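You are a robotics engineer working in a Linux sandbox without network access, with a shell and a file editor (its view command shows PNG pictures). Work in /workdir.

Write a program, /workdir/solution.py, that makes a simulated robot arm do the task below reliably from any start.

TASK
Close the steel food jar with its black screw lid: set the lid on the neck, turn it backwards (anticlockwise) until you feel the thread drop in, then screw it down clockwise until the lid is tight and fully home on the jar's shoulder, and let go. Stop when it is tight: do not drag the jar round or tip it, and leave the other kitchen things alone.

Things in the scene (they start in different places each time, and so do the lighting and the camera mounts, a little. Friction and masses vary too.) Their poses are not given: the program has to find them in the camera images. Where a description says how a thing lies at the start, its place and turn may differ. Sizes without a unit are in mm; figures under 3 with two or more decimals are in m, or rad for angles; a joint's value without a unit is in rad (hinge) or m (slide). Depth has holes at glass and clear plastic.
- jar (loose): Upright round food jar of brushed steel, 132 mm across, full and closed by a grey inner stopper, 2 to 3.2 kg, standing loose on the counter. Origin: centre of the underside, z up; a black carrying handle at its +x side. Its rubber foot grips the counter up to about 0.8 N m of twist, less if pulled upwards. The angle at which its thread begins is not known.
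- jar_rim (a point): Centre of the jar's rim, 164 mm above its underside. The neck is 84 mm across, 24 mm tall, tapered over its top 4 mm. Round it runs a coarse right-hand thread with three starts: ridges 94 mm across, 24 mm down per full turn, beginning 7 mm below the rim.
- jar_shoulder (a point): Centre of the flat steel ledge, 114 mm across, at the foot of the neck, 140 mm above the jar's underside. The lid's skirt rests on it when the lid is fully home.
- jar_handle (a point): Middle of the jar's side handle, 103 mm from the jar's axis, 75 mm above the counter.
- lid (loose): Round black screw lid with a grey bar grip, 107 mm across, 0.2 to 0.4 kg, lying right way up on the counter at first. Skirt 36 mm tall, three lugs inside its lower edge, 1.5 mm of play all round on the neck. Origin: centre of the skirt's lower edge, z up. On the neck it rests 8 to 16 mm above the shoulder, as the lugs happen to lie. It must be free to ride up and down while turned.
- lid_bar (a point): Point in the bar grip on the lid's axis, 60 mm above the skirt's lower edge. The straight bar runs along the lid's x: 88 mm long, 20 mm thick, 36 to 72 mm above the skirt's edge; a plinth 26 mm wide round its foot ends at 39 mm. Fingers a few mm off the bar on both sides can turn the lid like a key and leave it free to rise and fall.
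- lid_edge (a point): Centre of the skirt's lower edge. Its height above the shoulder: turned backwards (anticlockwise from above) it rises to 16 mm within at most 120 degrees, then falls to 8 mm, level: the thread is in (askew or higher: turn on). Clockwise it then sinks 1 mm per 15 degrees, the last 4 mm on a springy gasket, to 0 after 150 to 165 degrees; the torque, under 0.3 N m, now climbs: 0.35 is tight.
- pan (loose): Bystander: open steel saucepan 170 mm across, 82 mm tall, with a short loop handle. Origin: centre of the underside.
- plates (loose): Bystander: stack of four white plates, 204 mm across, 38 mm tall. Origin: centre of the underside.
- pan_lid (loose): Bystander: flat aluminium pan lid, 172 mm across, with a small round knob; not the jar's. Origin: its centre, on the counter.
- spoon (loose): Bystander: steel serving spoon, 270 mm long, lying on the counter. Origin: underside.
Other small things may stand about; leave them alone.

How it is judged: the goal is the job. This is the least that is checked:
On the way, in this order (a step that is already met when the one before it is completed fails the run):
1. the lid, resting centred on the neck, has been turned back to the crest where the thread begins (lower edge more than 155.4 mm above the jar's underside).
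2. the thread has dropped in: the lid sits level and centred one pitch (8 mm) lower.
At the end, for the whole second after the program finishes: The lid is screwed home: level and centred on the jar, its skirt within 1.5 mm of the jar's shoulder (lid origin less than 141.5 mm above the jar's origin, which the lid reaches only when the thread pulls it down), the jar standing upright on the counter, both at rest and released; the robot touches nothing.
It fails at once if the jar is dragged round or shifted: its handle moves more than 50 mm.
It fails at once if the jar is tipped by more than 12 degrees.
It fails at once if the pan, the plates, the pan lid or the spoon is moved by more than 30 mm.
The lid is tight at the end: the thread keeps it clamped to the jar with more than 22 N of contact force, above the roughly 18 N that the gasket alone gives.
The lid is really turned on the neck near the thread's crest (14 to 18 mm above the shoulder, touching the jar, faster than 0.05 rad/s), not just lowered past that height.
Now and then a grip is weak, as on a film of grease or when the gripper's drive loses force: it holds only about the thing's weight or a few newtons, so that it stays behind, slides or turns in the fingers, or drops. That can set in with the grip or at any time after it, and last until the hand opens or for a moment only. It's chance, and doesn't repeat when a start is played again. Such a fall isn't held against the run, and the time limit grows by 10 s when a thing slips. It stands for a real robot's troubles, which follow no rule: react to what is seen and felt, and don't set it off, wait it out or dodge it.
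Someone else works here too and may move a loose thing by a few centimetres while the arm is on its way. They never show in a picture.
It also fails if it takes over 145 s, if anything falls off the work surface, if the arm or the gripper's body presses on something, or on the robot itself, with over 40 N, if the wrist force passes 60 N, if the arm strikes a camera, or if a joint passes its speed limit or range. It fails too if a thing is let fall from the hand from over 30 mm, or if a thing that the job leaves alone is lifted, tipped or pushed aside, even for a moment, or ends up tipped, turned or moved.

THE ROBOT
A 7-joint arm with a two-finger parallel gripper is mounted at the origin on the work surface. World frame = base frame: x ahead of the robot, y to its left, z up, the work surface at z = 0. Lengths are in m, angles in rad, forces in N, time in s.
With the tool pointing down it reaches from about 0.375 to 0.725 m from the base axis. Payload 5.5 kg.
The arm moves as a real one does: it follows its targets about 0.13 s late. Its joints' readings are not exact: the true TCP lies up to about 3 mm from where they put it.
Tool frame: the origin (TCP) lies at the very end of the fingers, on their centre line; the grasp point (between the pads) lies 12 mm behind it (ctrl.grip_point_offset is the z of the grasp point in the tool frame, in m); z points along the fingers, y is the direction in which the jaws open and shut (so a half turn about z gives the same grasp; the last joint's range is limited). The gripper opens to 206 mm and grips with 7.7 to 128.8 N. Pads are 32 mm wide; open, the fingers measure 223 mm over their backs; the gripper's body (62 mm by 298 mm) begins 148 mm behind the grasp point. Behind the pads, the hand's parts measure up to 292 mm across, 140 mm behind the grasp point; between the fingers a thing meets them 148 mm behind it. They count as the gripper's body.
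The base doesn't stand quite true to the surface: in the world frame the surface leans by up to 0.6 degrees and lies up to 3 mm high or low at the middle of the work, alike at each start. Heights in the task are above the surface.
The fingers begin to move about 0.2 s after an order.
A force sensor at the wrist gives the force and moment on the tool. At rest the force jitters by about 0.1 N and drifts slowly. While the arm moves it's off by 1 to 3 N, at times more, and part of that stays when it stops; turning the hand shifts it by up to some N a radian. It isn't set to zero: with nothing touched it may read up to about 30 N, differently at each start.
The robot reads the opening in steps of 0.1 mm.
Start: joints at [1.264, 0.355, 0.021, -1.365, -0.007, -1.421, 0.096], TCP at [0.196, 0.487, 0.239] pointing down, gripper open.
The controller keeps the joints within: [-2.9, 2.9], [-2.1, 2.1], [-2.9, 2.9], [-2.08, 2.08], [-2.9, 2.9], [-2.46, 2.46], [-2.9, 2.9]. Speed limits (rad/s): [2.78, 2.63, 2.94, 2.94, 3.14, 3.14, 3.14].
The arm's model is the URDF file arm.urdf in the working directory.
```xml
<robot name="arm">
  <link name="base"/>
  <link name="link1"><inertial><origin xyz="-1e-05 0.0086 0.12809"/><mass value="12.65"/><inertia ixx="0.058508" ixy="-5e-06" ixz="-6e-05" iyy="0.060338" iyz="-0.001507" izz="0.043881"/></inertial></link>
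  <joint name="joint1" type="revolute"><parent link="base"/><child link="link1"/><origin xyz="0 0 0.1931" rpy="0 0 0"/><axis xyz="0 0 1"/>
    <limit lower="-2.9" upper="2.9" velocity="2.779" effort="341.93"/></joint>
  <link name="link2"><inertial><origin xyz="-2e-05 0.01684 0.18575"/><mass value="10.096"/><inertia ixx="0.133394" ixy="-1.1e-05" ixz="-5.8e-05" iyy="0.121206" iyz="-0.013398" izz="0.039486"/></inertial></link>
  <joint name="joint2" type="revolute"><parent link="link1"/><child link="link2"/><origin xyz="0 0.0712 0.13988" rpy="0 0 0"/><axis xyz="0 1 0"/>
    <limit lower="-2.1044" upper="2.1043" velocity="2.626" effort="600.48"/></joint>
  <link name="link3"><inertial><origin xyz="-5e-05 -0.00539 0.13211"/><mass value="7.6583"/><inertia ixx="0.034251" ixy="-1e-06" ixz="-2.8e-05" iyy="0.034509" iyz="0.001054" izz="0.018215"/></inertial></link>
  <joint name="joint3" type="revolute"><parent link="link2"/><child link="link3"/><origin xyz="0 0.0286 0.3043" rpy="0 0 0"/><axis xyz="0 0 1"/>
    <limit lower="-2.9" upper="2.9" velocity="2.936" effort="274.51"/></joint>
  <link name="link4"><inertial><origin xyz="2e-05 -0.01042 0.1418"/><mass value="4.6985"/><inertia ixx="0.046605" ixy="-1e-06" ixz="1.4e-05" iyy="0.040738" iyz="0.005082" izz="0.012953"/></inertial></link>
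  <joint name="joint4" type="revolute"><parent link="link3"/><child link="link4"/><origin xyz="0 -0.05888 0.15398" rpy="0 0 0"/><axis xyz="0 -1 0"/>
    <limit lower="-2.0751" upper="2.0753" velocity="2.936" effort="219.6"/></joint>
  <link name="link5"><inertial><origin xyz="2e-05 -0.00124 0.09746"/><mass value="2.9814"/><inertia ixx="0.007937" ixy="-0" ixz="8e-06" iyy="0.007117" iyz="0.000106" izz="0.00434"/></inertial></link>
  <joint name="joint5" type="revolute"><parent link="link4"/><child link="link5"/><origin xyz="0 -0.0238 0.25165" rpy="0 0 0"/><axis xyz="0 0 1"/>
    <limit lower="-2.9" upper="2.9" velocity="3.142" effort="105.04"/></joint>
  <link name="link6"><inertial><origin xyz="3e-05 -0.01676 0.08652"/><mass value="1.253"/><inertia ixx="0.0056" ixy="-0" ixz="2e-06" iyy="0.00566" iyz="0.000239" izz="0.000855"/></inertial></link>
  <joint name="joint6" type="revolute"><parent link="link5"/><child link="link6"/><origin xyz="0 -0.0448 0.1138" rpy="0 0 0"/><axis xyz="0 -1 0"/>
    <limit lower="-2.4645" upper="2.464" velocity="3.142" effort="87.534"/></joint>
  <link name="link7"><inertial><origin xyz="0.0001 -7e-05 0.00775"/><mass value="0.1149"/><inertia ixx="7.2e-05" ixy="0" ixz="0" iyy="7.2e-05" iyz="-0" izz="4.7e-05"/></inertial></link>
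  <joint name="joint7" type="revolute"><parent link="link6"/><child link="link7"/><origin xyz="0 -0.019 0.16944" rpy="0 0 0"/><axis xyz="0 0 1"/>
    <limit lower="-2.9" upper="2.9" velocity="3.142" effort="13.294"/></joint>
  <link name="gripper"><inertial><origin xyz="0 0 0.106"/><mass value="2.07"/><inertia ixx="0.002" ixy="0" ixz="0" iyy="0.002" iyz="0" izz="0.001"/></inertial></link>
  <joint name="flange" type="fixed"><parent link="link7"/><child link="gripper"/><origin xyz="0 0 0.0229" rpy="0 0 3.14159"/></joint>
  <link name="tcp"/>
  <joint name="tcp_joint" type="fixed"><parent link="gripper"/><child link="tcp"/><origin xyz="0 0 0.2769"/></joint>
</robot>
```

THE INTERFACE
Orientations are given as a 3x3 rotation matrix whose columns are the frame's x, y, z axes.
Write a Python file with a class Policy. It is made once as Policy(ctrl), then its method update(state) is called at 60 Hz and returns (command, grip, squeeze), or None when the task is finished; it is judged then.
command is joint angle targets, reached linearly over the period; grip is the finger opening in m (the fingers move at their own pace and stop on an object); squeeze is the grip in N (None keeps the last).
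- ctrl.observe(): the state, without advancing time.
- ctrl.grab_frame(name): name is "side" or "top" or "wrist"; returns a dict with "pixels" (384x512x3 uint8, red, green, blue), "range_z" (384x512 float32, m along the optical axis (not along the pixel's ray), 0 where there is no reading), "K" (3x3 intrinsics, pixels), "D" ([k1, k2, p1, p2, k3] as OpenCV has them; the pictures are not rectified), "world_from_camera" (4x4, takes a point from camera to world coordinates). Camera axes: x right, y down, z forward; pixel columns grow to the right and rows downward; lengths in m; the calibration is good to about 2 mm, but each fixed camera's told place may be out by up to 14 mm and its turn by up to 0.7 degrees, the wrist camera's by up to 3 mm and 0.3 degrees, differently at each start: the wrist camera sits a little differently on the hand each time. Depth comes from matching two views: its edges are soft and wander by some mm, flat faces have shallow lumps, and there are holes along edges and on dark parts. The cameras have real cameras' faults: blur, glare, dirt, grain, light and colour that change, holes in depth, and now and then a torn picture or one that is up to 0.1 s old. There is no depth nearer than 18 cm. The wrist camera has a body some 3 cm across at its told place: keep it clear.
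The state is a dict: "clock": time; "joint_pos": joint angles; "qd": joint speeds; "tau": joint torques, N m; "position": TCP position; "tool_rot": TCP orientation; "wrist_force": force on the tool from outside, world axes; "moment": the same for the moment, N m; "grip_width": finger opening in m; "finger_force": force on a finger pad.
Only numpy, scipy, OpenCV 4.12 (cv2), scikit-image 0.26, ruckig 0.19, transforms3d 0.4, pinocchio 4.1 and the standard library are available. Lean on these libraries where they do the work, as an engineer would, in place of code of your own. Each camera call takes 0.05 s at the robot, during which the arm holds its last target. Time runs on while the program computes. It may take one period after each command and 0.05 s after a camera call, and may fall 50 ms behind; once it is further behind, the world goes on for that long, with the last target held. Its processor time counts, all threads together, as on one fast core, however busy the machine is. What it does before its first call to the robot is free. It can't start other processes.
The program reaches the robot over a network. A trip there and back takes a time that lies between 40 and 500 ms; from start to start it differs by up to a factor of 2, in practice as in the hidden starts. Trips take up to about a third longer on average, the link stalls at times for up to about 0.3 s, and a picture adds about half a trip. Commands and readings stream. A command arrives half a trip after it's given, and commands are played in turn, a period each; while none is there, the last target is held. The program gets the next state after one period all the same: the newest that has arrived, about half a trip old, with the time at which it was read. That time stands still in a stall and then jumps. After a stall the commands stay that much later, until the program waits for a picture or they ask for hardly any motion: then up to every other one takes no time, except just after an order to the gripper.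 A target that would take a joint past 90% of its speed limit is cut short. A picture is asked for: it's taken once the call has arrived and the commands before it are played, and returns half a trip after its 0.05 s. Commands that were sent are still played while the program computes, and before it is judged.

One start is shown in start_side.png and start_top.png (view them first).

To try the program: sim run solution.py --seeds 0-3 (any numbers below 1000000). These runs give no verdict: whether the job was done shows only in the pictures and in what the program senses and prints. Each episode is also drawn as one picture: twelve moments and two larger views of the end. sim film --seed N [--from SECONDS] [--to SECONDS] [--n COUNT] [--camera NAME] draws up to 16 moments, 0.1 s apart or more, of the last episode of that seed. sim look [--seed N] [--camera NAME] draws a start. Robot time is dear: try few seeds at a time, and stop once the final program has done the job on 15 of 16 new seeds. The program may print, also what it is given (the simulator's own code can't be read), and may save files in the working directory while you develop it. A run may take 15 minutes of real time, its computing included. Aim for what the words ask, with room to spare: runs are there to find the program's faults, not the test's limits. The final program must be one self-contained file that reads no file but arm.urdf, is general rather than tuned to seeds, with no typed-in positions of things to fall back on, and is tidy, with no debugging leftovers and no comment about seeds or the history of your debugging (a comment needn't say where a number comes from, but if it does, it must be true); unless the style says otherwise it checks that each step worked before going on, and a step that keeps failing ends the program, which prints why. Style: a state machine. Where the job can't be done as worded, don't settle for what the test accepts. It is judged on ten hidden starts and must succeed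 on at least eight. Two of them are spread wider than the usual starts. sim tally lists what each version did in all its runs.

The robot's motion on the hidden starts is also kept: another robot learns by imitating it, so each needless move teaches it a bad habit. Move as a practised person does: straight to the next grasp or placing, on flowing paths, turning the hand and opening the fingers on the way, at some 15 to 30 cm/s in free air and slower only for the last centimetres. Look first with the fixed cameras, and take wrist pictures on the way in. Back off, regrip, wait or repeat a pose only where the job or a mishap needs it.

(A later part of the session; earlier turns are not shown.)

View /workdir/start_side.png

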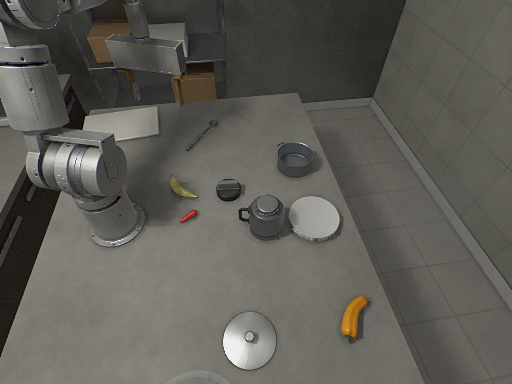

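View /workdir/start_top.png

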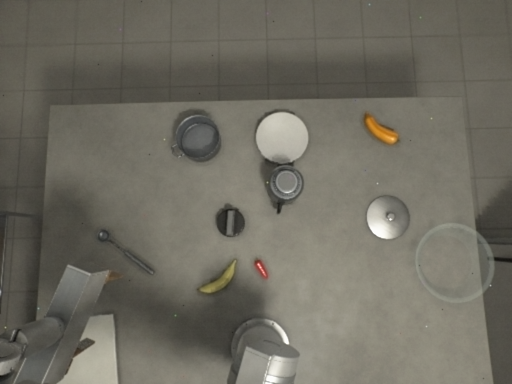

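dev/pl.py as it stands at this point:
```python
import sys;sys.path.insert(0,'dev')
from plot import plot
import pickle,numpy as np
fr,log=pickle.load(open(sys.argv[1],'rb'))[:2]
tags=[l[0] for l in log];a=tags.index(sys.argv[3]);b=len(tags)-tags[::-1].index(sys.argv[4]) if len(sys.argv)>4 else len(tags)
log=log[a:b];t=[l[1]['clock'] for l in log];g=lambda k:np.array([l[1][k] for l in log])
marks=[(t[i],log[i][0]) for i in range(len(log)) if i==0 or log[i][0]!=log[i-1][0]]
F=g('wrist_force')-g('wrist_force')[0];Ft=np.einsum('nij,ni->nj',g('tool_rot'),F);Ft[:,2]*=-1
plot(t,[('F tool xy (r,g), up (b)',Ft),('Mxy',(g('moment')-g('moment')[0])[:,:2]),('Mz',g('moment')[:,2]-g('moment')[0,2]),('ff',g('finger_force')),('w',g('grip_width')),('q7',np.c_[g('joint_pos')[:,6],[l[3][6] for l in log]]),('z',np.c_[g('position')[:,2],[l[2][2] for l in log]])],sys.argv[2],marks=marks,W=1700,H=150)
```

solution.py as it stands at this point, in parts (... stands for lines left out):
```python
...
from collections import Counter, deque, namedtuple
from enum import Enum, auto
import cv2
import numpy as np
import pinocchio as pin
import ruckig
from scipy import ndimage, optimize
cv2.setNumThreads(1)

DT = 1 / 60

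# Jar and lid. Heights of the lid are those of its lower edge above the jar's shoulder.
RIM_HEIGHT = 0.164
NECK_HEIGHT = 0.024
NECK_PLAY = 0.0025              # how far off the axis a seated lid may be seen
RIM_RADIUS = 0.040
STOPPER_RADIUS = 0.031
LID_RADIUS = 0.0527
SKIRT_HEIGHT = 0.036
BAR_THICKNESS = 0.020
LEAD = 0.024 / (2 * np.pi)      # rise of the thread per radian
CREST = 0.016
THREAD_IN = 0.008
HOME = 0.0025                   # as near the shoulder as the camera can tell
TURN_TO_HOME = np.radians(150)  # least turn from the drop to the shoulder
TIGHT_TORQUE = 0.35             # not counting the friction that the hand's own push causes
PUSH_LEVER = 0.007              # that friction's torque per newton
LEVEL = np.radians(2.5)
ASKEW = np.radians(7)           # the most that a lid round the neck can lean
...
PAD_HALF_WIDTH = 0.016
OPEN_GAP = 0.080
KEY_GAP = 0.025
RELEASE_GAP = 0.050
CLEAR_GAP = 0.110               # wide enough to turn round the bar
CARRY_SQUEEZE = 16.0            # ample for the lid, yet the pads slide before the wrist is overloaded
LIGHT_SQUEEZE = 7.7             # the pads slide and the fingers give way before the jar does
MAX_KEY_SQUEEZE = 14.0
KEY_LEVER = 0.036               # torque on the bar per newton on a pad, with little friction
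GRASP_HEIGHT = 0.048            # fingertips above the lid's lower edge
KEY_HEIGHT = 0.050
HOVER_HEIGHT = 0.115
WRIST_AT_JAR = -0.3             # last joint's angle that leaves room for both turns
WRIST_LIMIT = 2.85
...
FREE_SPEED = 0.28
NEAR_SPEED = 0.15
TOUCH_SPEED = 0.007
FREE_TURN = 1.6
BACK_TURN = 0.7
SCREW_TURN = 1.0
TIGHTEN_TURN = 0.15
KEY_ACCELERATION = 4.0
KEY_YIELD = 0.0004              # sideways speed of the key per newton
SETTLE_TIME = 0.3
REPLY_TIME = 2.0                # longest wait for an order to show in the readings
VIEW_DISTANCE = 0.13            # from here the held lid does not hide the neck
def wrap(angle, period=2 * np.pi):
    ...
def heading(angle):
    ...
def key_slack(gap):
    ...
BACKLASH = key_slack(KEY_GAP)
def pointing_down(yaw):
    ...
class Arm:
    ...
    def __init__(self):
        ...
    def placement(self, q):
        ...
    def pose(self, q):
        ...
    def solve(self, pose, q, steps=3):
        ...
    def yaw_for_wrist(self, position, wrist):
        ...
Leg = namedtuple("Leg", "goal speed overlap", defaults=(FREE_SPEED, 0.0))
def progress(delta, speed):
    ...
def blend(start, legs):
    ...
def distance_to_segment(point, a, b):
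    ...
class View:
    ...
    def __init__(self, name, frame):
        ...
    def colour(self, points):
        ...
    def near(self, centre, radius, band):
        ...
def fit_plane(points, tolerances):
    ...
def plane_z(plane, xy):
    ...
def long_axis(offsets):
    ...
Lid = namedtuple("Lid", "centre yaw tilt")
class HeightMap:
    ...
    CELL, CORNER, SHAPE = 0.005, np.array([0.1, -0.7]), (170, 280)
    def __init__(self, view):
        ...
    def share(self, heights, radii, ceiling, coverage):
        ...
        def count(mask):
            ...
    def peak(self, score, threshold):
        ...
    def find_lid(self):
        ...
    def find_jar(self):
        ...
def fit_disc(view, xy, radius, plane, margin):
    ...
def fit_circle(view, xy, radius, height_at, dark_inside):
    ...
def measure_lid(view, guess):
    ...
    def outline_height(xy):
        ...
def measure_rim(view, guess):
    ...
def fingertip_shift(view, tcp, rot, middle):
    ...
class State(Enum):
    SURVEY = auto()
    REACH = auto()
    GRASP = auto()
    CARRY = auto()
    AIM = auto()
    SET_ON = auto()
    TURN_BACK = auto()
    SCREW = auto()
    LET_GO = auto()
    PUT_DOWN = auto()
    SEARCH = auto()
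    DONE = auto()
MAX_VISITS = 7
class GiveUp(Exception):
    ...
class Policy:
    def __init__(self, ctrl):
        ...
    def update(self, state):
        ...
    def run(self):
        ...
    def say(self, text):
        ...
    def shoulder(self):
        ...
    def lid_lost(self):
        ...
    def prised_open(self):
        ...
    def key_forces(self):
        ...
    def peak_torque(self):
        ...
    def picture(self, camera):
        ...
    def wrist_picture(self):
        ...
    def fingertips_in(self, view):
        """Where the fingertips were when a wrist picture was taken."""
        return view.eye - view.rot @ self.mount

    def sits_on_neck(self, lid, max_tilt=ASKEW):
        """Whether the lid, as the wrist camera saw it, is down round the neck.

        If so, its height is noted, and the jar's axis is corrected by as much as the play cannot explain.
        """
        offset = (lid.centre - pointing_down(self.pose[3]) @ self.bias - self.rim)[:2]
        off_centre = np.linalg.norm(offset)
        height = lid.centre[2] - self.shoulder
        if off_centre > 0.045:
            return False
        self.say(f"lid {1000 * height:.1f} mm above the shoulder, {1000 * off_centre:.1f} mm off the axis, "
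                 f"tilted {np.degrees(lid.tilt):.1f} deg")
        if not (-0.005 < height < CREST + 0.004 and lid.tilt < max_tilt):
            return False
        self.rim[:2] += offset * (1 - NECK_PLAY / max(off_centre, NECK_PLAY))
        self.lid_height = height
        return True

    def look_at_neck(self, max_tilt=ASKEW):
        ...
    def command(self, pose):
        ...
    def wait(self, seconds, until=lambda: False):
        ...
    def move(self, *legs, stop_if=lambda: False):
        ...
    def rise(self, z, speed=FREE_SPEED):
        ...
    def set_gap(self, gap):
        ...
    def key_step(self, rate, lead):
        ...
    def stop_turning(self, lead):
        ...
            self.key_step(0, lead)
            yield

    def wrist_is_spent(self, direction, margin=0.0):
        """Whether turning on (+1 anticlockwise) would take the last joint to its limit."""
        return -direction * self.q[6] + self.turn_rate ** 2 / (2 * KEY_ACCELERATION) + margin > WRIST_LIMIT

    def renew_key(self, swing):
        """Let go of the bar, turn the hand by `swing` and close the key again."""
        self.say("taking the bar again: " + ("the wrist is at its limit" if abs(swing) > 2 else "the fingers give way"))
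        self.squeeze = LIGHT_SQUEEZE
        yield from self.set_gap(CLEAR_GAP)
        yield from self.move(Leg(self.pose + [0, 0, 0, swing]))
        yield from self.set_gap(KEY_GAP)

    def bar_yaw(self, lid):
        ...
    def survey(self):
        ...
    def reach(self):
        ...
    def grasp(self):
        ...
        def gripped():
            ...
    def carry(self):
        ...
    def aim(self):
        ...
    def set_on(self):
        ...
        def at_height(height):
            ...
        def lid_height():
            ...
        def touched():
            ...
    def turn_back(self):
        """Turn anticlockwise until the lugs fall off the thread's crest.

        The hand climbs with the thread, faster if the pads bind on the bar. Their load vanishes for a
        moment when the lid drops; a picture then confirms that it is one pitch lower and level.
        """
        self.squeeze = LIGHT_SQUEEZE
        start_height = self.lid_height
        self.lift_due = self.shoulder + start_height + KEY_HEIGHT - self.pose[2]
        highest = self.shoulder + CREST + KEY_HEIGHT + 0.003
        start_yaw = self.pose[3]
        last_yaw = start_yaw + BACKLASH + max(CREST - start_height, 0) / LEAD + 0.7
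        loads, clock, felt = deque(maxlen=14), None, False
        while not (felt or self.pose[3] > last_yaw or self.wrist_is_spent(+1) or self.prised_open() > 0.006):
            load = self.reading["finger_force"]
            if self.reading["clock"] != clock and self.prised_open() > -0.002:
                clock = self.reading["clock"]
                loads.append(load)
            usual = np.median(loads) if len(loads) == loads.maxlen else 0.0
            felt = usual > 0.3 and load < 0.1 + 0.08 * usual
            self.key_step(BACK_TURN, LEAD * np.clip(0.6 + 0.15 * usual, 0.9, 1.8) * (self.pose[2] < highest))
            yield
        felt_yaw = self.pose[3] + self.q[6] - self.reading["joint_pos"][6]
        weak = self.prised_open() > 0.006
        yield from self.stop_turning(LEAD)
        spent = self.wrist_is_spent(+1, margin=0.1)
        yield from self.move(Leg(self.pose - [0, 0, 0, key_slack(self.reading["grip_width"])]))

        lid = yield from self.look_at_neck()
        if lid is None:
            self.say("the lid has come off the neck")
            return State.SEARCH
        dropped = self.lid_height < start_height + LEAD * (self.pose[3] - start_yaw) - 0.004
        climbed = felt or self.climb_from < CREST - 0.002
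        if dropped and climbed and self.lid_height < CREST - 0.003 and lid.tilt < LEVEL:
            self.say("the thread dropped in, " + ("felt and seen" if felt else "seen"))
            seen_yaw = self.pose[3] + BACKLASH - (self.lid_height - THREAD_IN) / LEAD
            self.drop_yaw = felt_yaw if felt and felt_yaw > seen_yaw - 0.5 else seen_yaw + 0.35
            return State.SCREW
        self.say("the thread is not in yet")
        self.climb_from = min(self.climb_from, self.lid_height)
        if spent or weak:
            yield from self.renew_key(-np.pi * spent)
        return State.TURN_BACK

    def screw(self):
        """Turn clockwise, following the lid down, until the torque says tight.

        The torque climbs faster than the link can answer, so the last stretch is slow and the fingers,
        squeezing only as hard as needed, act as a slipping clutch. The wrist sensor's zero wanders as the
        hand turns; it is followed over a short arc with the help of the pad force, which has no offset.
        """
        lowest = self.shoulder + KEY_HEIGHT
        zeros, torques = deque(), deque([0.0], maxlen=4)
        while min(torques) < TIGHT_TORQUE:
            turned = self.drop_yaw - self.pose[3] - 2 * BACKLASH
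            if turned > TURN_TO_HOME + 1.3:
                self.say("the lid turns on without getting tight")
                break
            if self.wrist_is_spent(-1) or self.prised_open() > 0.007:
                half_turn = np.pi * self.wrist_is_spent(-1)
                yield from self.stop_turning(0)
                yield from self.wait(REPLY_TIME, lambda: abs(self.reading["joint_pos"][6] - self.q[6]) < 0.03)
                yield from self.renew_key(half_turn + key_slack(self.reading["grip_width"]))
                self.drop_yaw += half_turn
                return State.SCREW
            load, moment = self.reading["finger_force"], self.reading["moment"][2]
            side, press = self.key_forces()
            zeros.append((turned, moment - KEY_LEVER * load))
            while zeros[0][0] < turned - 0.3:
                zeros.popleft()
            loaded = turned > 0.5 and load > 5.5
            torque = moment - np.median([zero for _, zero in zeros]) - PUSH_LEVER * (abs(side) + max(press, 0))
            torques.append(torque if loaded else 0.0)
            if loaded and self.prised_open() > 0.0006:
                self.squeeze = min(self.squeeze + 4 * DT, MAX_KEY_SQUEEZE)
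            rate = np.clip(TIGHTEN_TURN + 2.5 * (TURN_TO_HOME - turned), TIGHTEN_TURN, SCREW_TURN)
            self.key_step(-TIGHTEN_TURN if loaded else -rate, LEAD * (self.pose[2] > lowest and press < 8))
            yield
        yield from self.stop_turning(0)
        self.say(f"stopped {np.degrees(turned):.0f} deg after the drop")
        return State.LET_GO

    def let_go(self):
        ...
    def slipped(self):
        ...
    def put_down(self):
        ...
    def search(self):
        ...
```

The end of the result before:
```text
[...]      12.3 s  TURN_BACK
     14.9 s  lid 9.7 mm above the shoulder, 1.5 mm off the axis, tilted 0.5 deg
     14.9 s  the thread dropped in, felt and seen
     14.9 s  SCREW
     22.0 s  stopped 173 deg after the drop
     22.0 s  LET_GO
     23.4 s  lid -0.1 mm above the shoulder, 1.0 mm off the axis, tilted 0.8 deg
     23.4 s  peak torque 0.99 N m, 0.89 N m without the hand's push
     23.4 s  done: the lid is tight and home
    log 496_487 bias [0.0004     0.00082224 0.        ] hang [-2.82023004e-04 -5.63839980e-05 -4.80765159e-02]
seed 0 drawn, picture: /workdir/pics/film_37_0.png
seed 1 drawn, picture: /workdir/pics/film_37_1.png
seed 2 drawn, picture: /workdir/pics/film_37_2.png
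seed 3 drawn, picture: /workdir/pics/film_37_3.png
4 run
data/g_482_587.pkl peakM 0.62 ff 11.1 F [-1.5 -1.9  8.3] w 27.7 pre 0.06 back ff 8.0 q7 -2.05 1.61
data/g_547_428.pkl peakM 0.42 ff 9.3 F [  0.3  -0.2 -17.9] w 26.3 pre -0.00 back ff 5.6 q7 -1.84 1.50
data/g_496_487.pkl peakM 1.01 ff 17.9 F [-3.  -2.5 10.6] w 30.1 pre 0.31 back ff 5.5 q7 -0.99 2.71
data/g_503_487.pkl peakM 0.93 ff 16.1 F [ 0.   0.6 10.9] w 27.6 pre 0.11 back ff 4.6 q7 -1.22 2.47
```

```bash
cd /workdir; python dev/pl.py data/g_503_487.pkl pics/a.png SCREW; python dev/pl.py data/g_496_487.pkl pics/b.png SCREW
```

View /workdir/pics/a.png

View /workdir/pics/b.png

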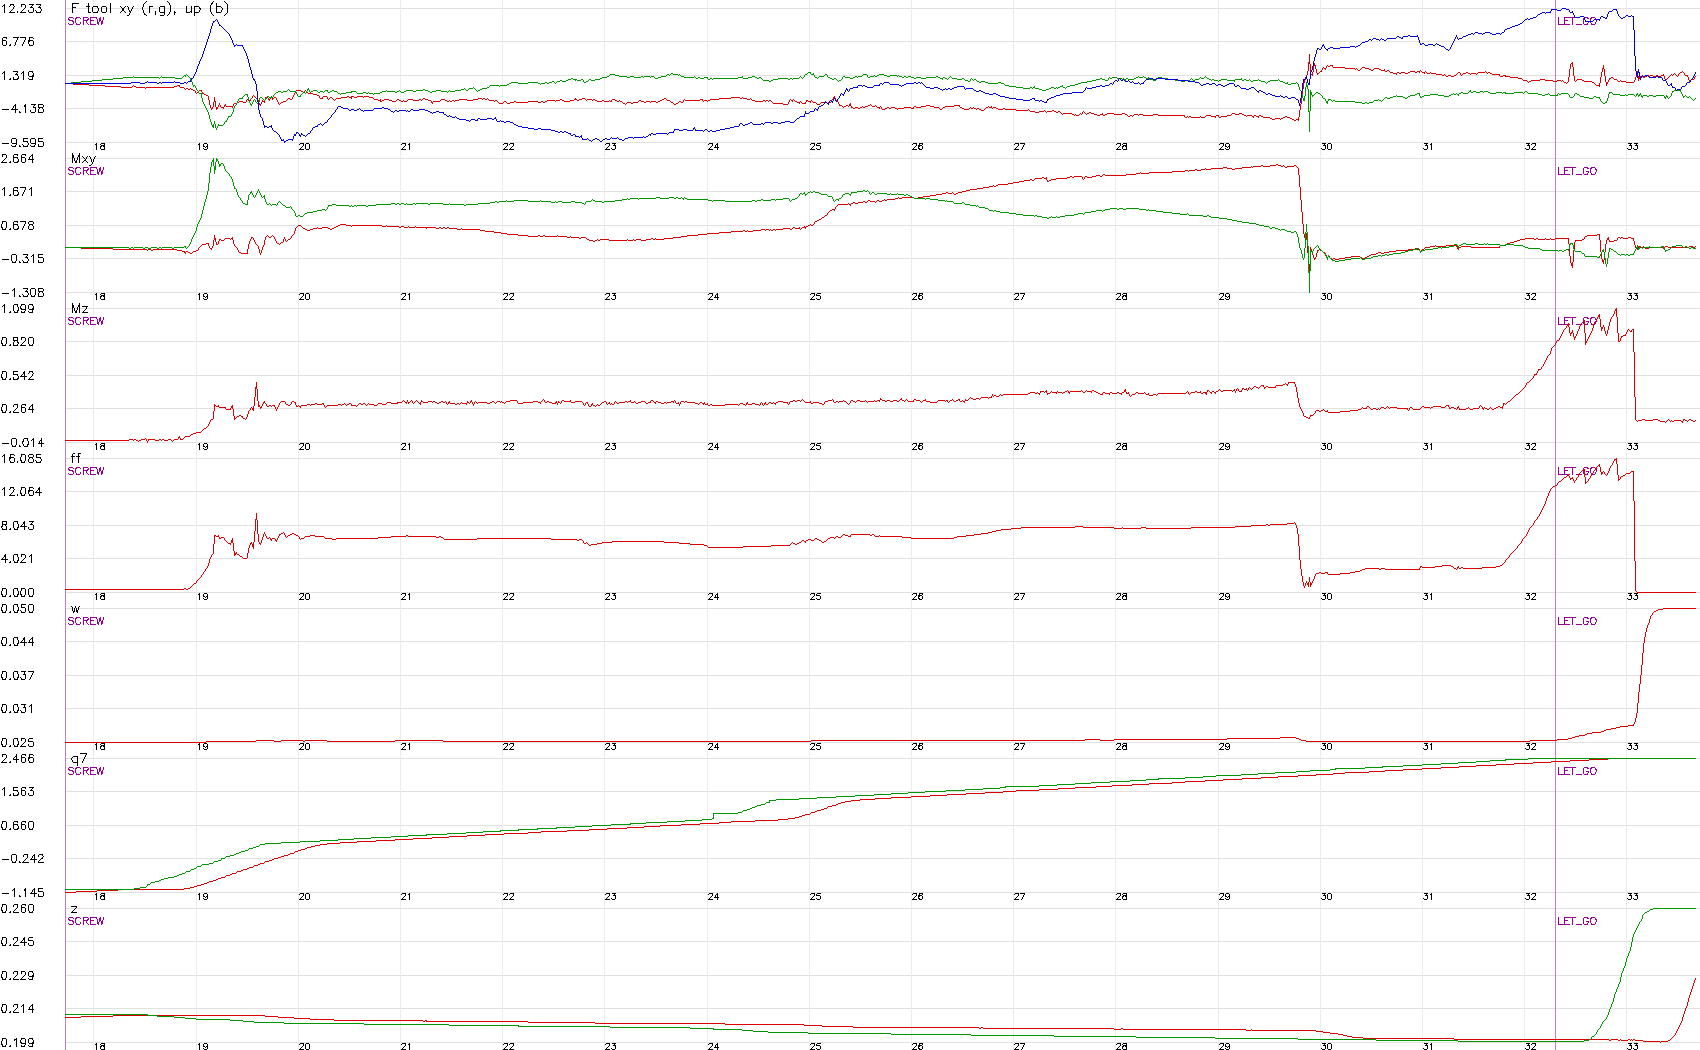

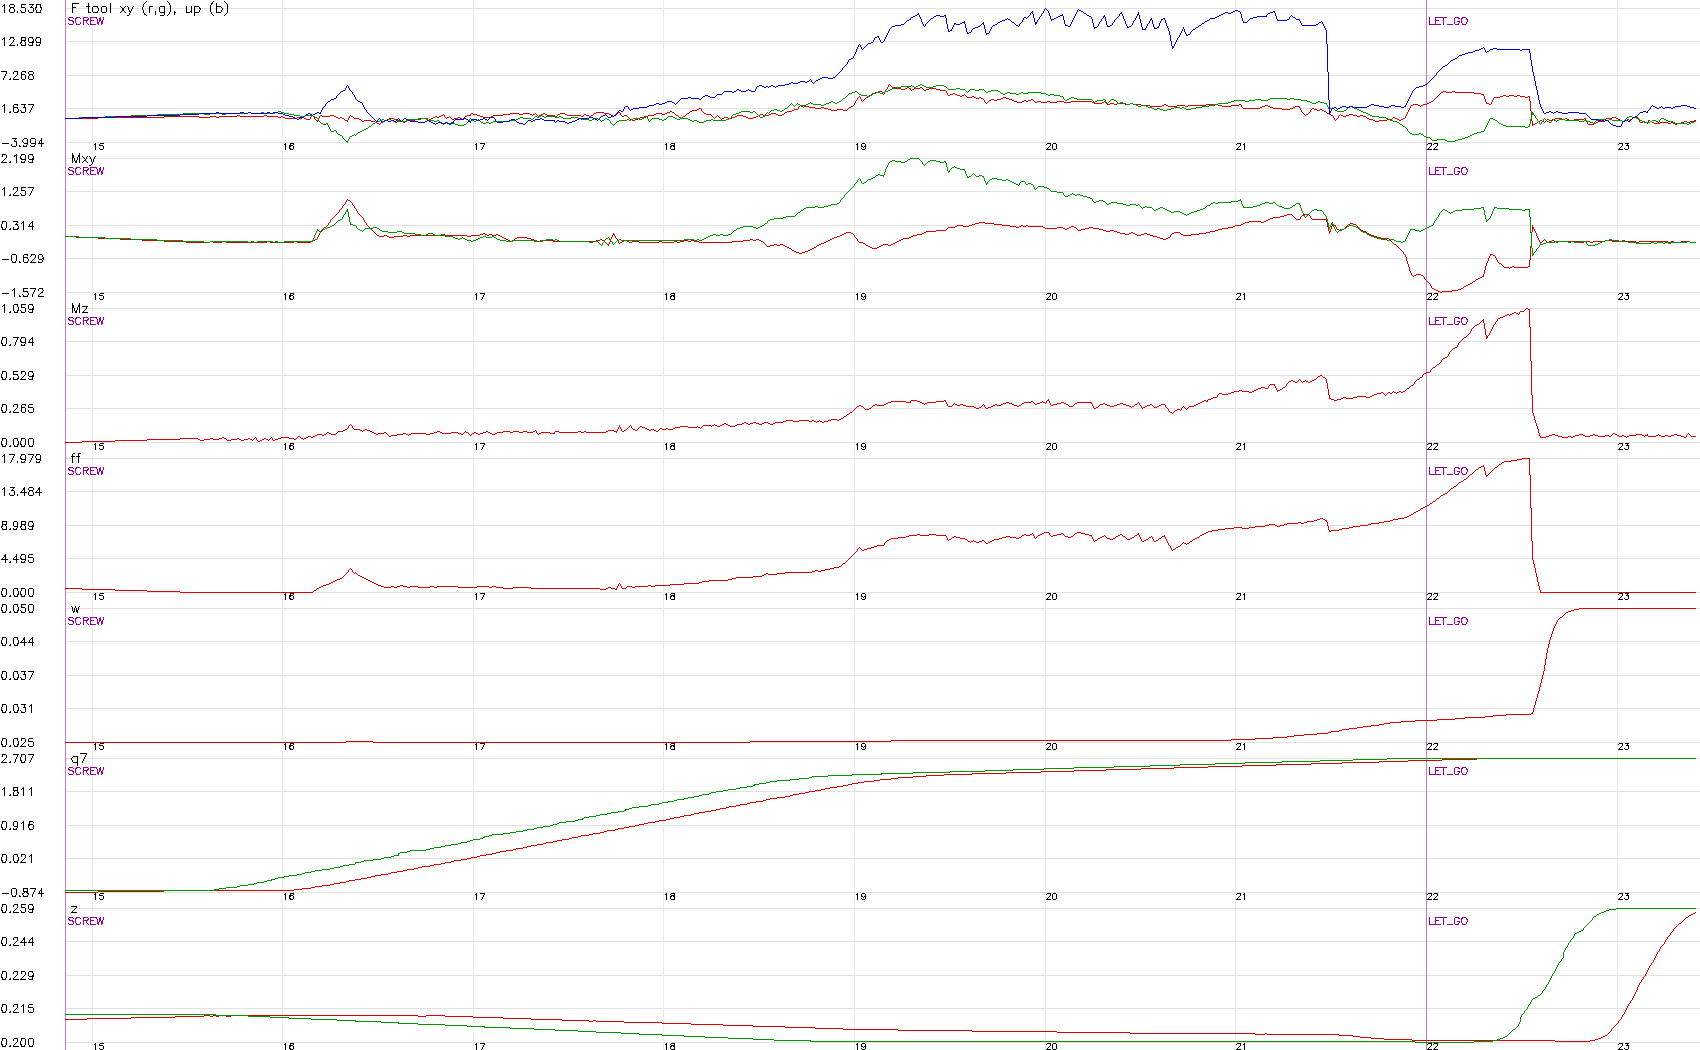

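```bash
cd /workdir; python - <<'E'
s=open('solution.py').read()
def rep(a,b,n=1):
    global s
    assert s.count(a)==n,a
    s=s.replace(a,b)
rep("MAX_KEY_SQUEEZE = 14.0","MAX_KEY_SQUEEZE = 12.0")
rep("NECK_PLAY = 0.0025 ","NECK_PLAY = 0.002  ")
rep("offset * (1 - NECK_PLAY / max(off_centre, NECK_PLAY))","offset * max(1 - NECK_PLAY / max(off_centre, NECK_PLAY), 0.25)")
rep("and the jar's axis is corrected by as much as the play cannot explain.","and the jar's axis is drawn towards it: little while the play explains the offset.")
rep("lowest = self.shoulder + KEY_HEIGHT\n","lowest = self.shoulder + KEY_HEIGHT - 0.004\n")
rep("zeros, torques = deque(), deque([0.0], maxlen=4)","zeros, torques, binding = deque(), deque([0.0], maxlen=4), 0.0")
rep('''            if loaded and self.prised_open() > 0.0006:
                self.squeeze = min(self.squeeze + 4 * DT, MAX_KEY_SQUEEZE)
''','''            binding = binding + DT if loaded and turned < TURN_TO_HOME - 1.0 else 0.0
            if binding > 0.4:
                self.say("the lid binds too early: it may be cross-threaded")
                yield from self.stop_turning(0)
                return State.TURN_BACK if (yield from self.ease_off_and_look(-1)) else State.SEARCH
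            harder = 3 if loaded and self.prised_open() > 0.0006 else -3
            self.squeeze = np.clip(self.squeeze + harder * DT, LIGHT_SQUEEZE, MAX_KEY_SQUEEZE)
''')
rep('''        yield from self.move(Leg(self.pose - [0, 0, 0, key_slack(self.reading["grip_width"])]))

        lid = yield from self.look_at_neck()
''','''
        lid = yield from self.ease_off_and_look(+1)
''')
rep('''    def renew_key(self''','''    def ease_off_and_look(self, direction):
        """After a turn (+1 anticlockwise), take the pads off the bar so that the lid settles, and look at it."""
        yield from self.move(Leg(self.pose - [0, 0, 0, direction * key_slack(self.reading["grip_width"])]))
        return (yield from self.look_at_neck())

    def renew_key(self''')
open('solution.py','w').write(s)
E
awk 'length>120' solution.py; sim run solution.py --seeds 100-105
```

```text
seed 100: ran (29.29 s, 0.06 s of it while the program computed)
  peaks (forces smoothed over 0.04 s; joint_speed as a share of its limit): {'wrist_N': 16.61, 'joint_speed': 0.32}
  printed:
      0.0 s  SURVEY
      0.0 s  REACH
      4.8 s  GRASP
      7.1 s  CARRY
      8.9 s  AIM
      9.3 s  SET_ON
     14.8 s  lid 9.3 mm above the shoulder, 0.6 mm off the axis, tilted 0.6 deg
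     14.8 s  TURN_BACK
     19.3 s  lid 8.7 mm above the shoulder, 1.8 mm off the axis, tilted 0.6 deg
     19.3 s  the thread dropped in, felt and seen
     19.3 s  SCREW
     26.0 s  stopped 170 deg after the drop
     26.0 s  LET_GO
     27.3 s  lid -1.0 mm above the shoulder, 1.8 mm off the axis, tilted 0.5 deg
     27.3 s  peak torque 0.76 N m, 0.64 N m without the hand's push
     27.3 s  done: the lid is tight and home
seed 101: ran (30.31 s, 0.06 s of it while the program computed)
  peaks (forces smoothed over 0.04 s; joint_speed as a share of its limit): {'wrist_N': 25.12, 'joint_speed': 0.43}
  printed:
      0.0 s  SURVEY
      0.0 s  REACH
      3.8 s  GRASP
      6.5 s  CARRY
      8.4 s  AIM
      8.7 s  SET_ON
     13.8 s  lid 9.3 mm above the shoulder, 1.1 mm off the axis, tilted 1.0 deg
     13.8 s  TURN_BACK
     19.1 s  lid 9.7 mm above the shoulder, 1.0 mm off the axis, tilted 0.5 deg
     19.1 s  the thread dropped in, felt and seen
     19.1 s  SCREW
     26.5 s  stopped 173 deg after the drop
     26.5 s  LET_GO
     27.9 s  lid -0.2 mm above the shoulder, 3.2 mm off the axis, tilted 0.8 deg
     27.9 s  peak torque 0.94 N m, 0.77 N m without the hand's push
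     27.9 s  done: the lid is tight and home
seed 102: ran (39.03 s)
  peaks (forces smoothed over 0.04 s; joint_speed as a share of its limit): {'wrist_N': 22.78, 'joint_speed': 0.32}; upsets: ['lid was moved 26 mm at 3.8 s']
  printed:
      0.0 s  SURVEY
      0.0 s  REACH
      4.5 s  GRASP
      7.1 s  CARRY
      8.2 s  the lid slipped out of the hand
      8.2 s  SEARCH
      8.9 s  REACH
     10.7 s  GRASP
     13.2 s  CARRY
     14.3 s  the lid slipped out of the hand
     14.3 s  SEARCH
     15.0 s  REACH
     16.8 s  GRASP
     19.2 s  CARRY
     21.1 s  AIM
     21.4 s  SET_ON
     26.3 s  lid 14.6 mm above the shoulder, 0.3 mm off the axis, tilted 0.7 deg
     26.3 s  TURN_BACK
     29.1 s  lid 9.2 mm above the shoulder, 0.9 mm off the axis, tilted 1.0 deg
     29.1 s  the thread dropped in, felt and seen
     29.1 s  SCREW
     35.5 s  stopped 167 deg after the drop
     35.5 s  LET_GO
     36.9 s  lid -0.9 mm above the shoulder, 0.9 mm off the axis, tilted 0.3 deg
     36.9 s  peak torque 0.55 N m, 0.48 N m without the hand's push
     36.9 s  done: the lid is tight and home
seed 103: ran (26.18 s, 0.07 s of it while the program computed)
  peaks (forces smoothed over 0.04 s; joint_speed as a share of its limit): {'wrist_N': 21.54, 'joint_speed': 0.32}; upsets: ['lid was moved 18 mm at 2.6 s']
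  printed:
      0.0 s  SURVEY
      0.0 s  REACH
      3.3 s  GRASP
      5.8 s  CARRY
      8.0 s  AIM
      8.2 s  SET_ON
     13.2 s  lid 15.0 mm above the shoulder, 0.5 mm off the axis, tilted 0.6 deg
     13.2 s  TURN_BACK
     16.1 s  lid 9.9 mm above the shoulder, 2.0 mm off the axis, tilted 0.5 deg
     16.1 s  the thread dropped in, felt and seen
     16.1 s  SCREW
     22.7 s  stopped 169 deg after the drop
     22.7 s  LET_GO
     24.1 s  lid -0.4 mm above the shoulder, 2.2 mm off the axis, tilted 0.9 deg
     24.1 s  peak torque 0.58 N m, 0.49 N m without the hand's push
     24.1 s  done: the lid is tight and home
seed 104: ran (27.63 s)
  peaks (forces smoothed over 0.04 s; joint_speed as a share of its limit): {'wrist_N': 14.31, 'joint_speed': 0.37}
  printed:
      0.0 s  SURVEY
      0.0 s  REACH
      4.2 s  GRASP
      6.4 s  CARRY
      8.5 s  AIM
      8.8 s  SET_ON
     14.1 s  lid 10.3 mm above the shoulder, 0.8 mm off the axis, tilted 1.0 deg
     14.1 s  TURN_BACK
     18.2 s  lid 8.8 mm above the shoulder, 0.3 mm off the axis, tilted 0.7 deg
     18.2 s  the thread dropped in, felt and seen
     18.2 s  SCREW
     24.3 s  stopped 165 deg after the drop
     24.3 s  LET_GO
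     25.7 s  lid -0.8 mm above the shoulder, 1.5 mm off the axis, tilted 0.7 deg
     25.7 s  peak torque 0.57 N m, 0.49 N m without the hand's push
     25.7 s  done: the lid is tight and home
seed 105: ran (30.09 s)
  peaks (forces smoothed over 0.04 s; joint_speed as a share of its limit): {'wrist_N': 17.88, 'joint_speed': 0.32}; upsets: ['lid was moved 29 mm at 4.2 s']
  printed:
      0.0 s  SURVEY
      0.0 s  REACH
      4.6 s  GRASP
      7.3 s  CARRY
      9.5 s  AIM
      9.8 s  SET_ON
     15.5 s  lid 12.3 mm above the shoulder, 0.2 mm off the axis, tilted 0.8 deg
     15.5 s  TURN_BACK
     19.5 s  lid 9.4 mm above the shoulder, 1.1 mm off the axis, tilted 0.7 deg
     19.5 s  the thread dropped in, felt and seen
     19.5 s  SCREW
     26.4 s  stopped 170 deg after the drop
     26.4 s  LET_GO
     27.8 s  lid -1.2 mm above the shoulder, 1.5 mm off the axis, tilted 0.6 deg
     27.8 s  peak torque 0.67 N m, 0.58 N m without the hand's push
     27.8 s  done: the lid is tight and home
seed 100 drawn, picture: /workdir/pics/film_43_100.png
seed 101 drawn, picture: /workdir/pics/film_43_101.png
seed 102 drawn, picture: /workdir/pics/film_43_102.png
seed 103 drawn, picture: /workdir/pics/film_43_103.png
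seed 104 drawn, picture: /workdir/pics/film_43_104.png
seed 105 drawn, picture: /workdir/pics/film_43_105.png
6 run
```

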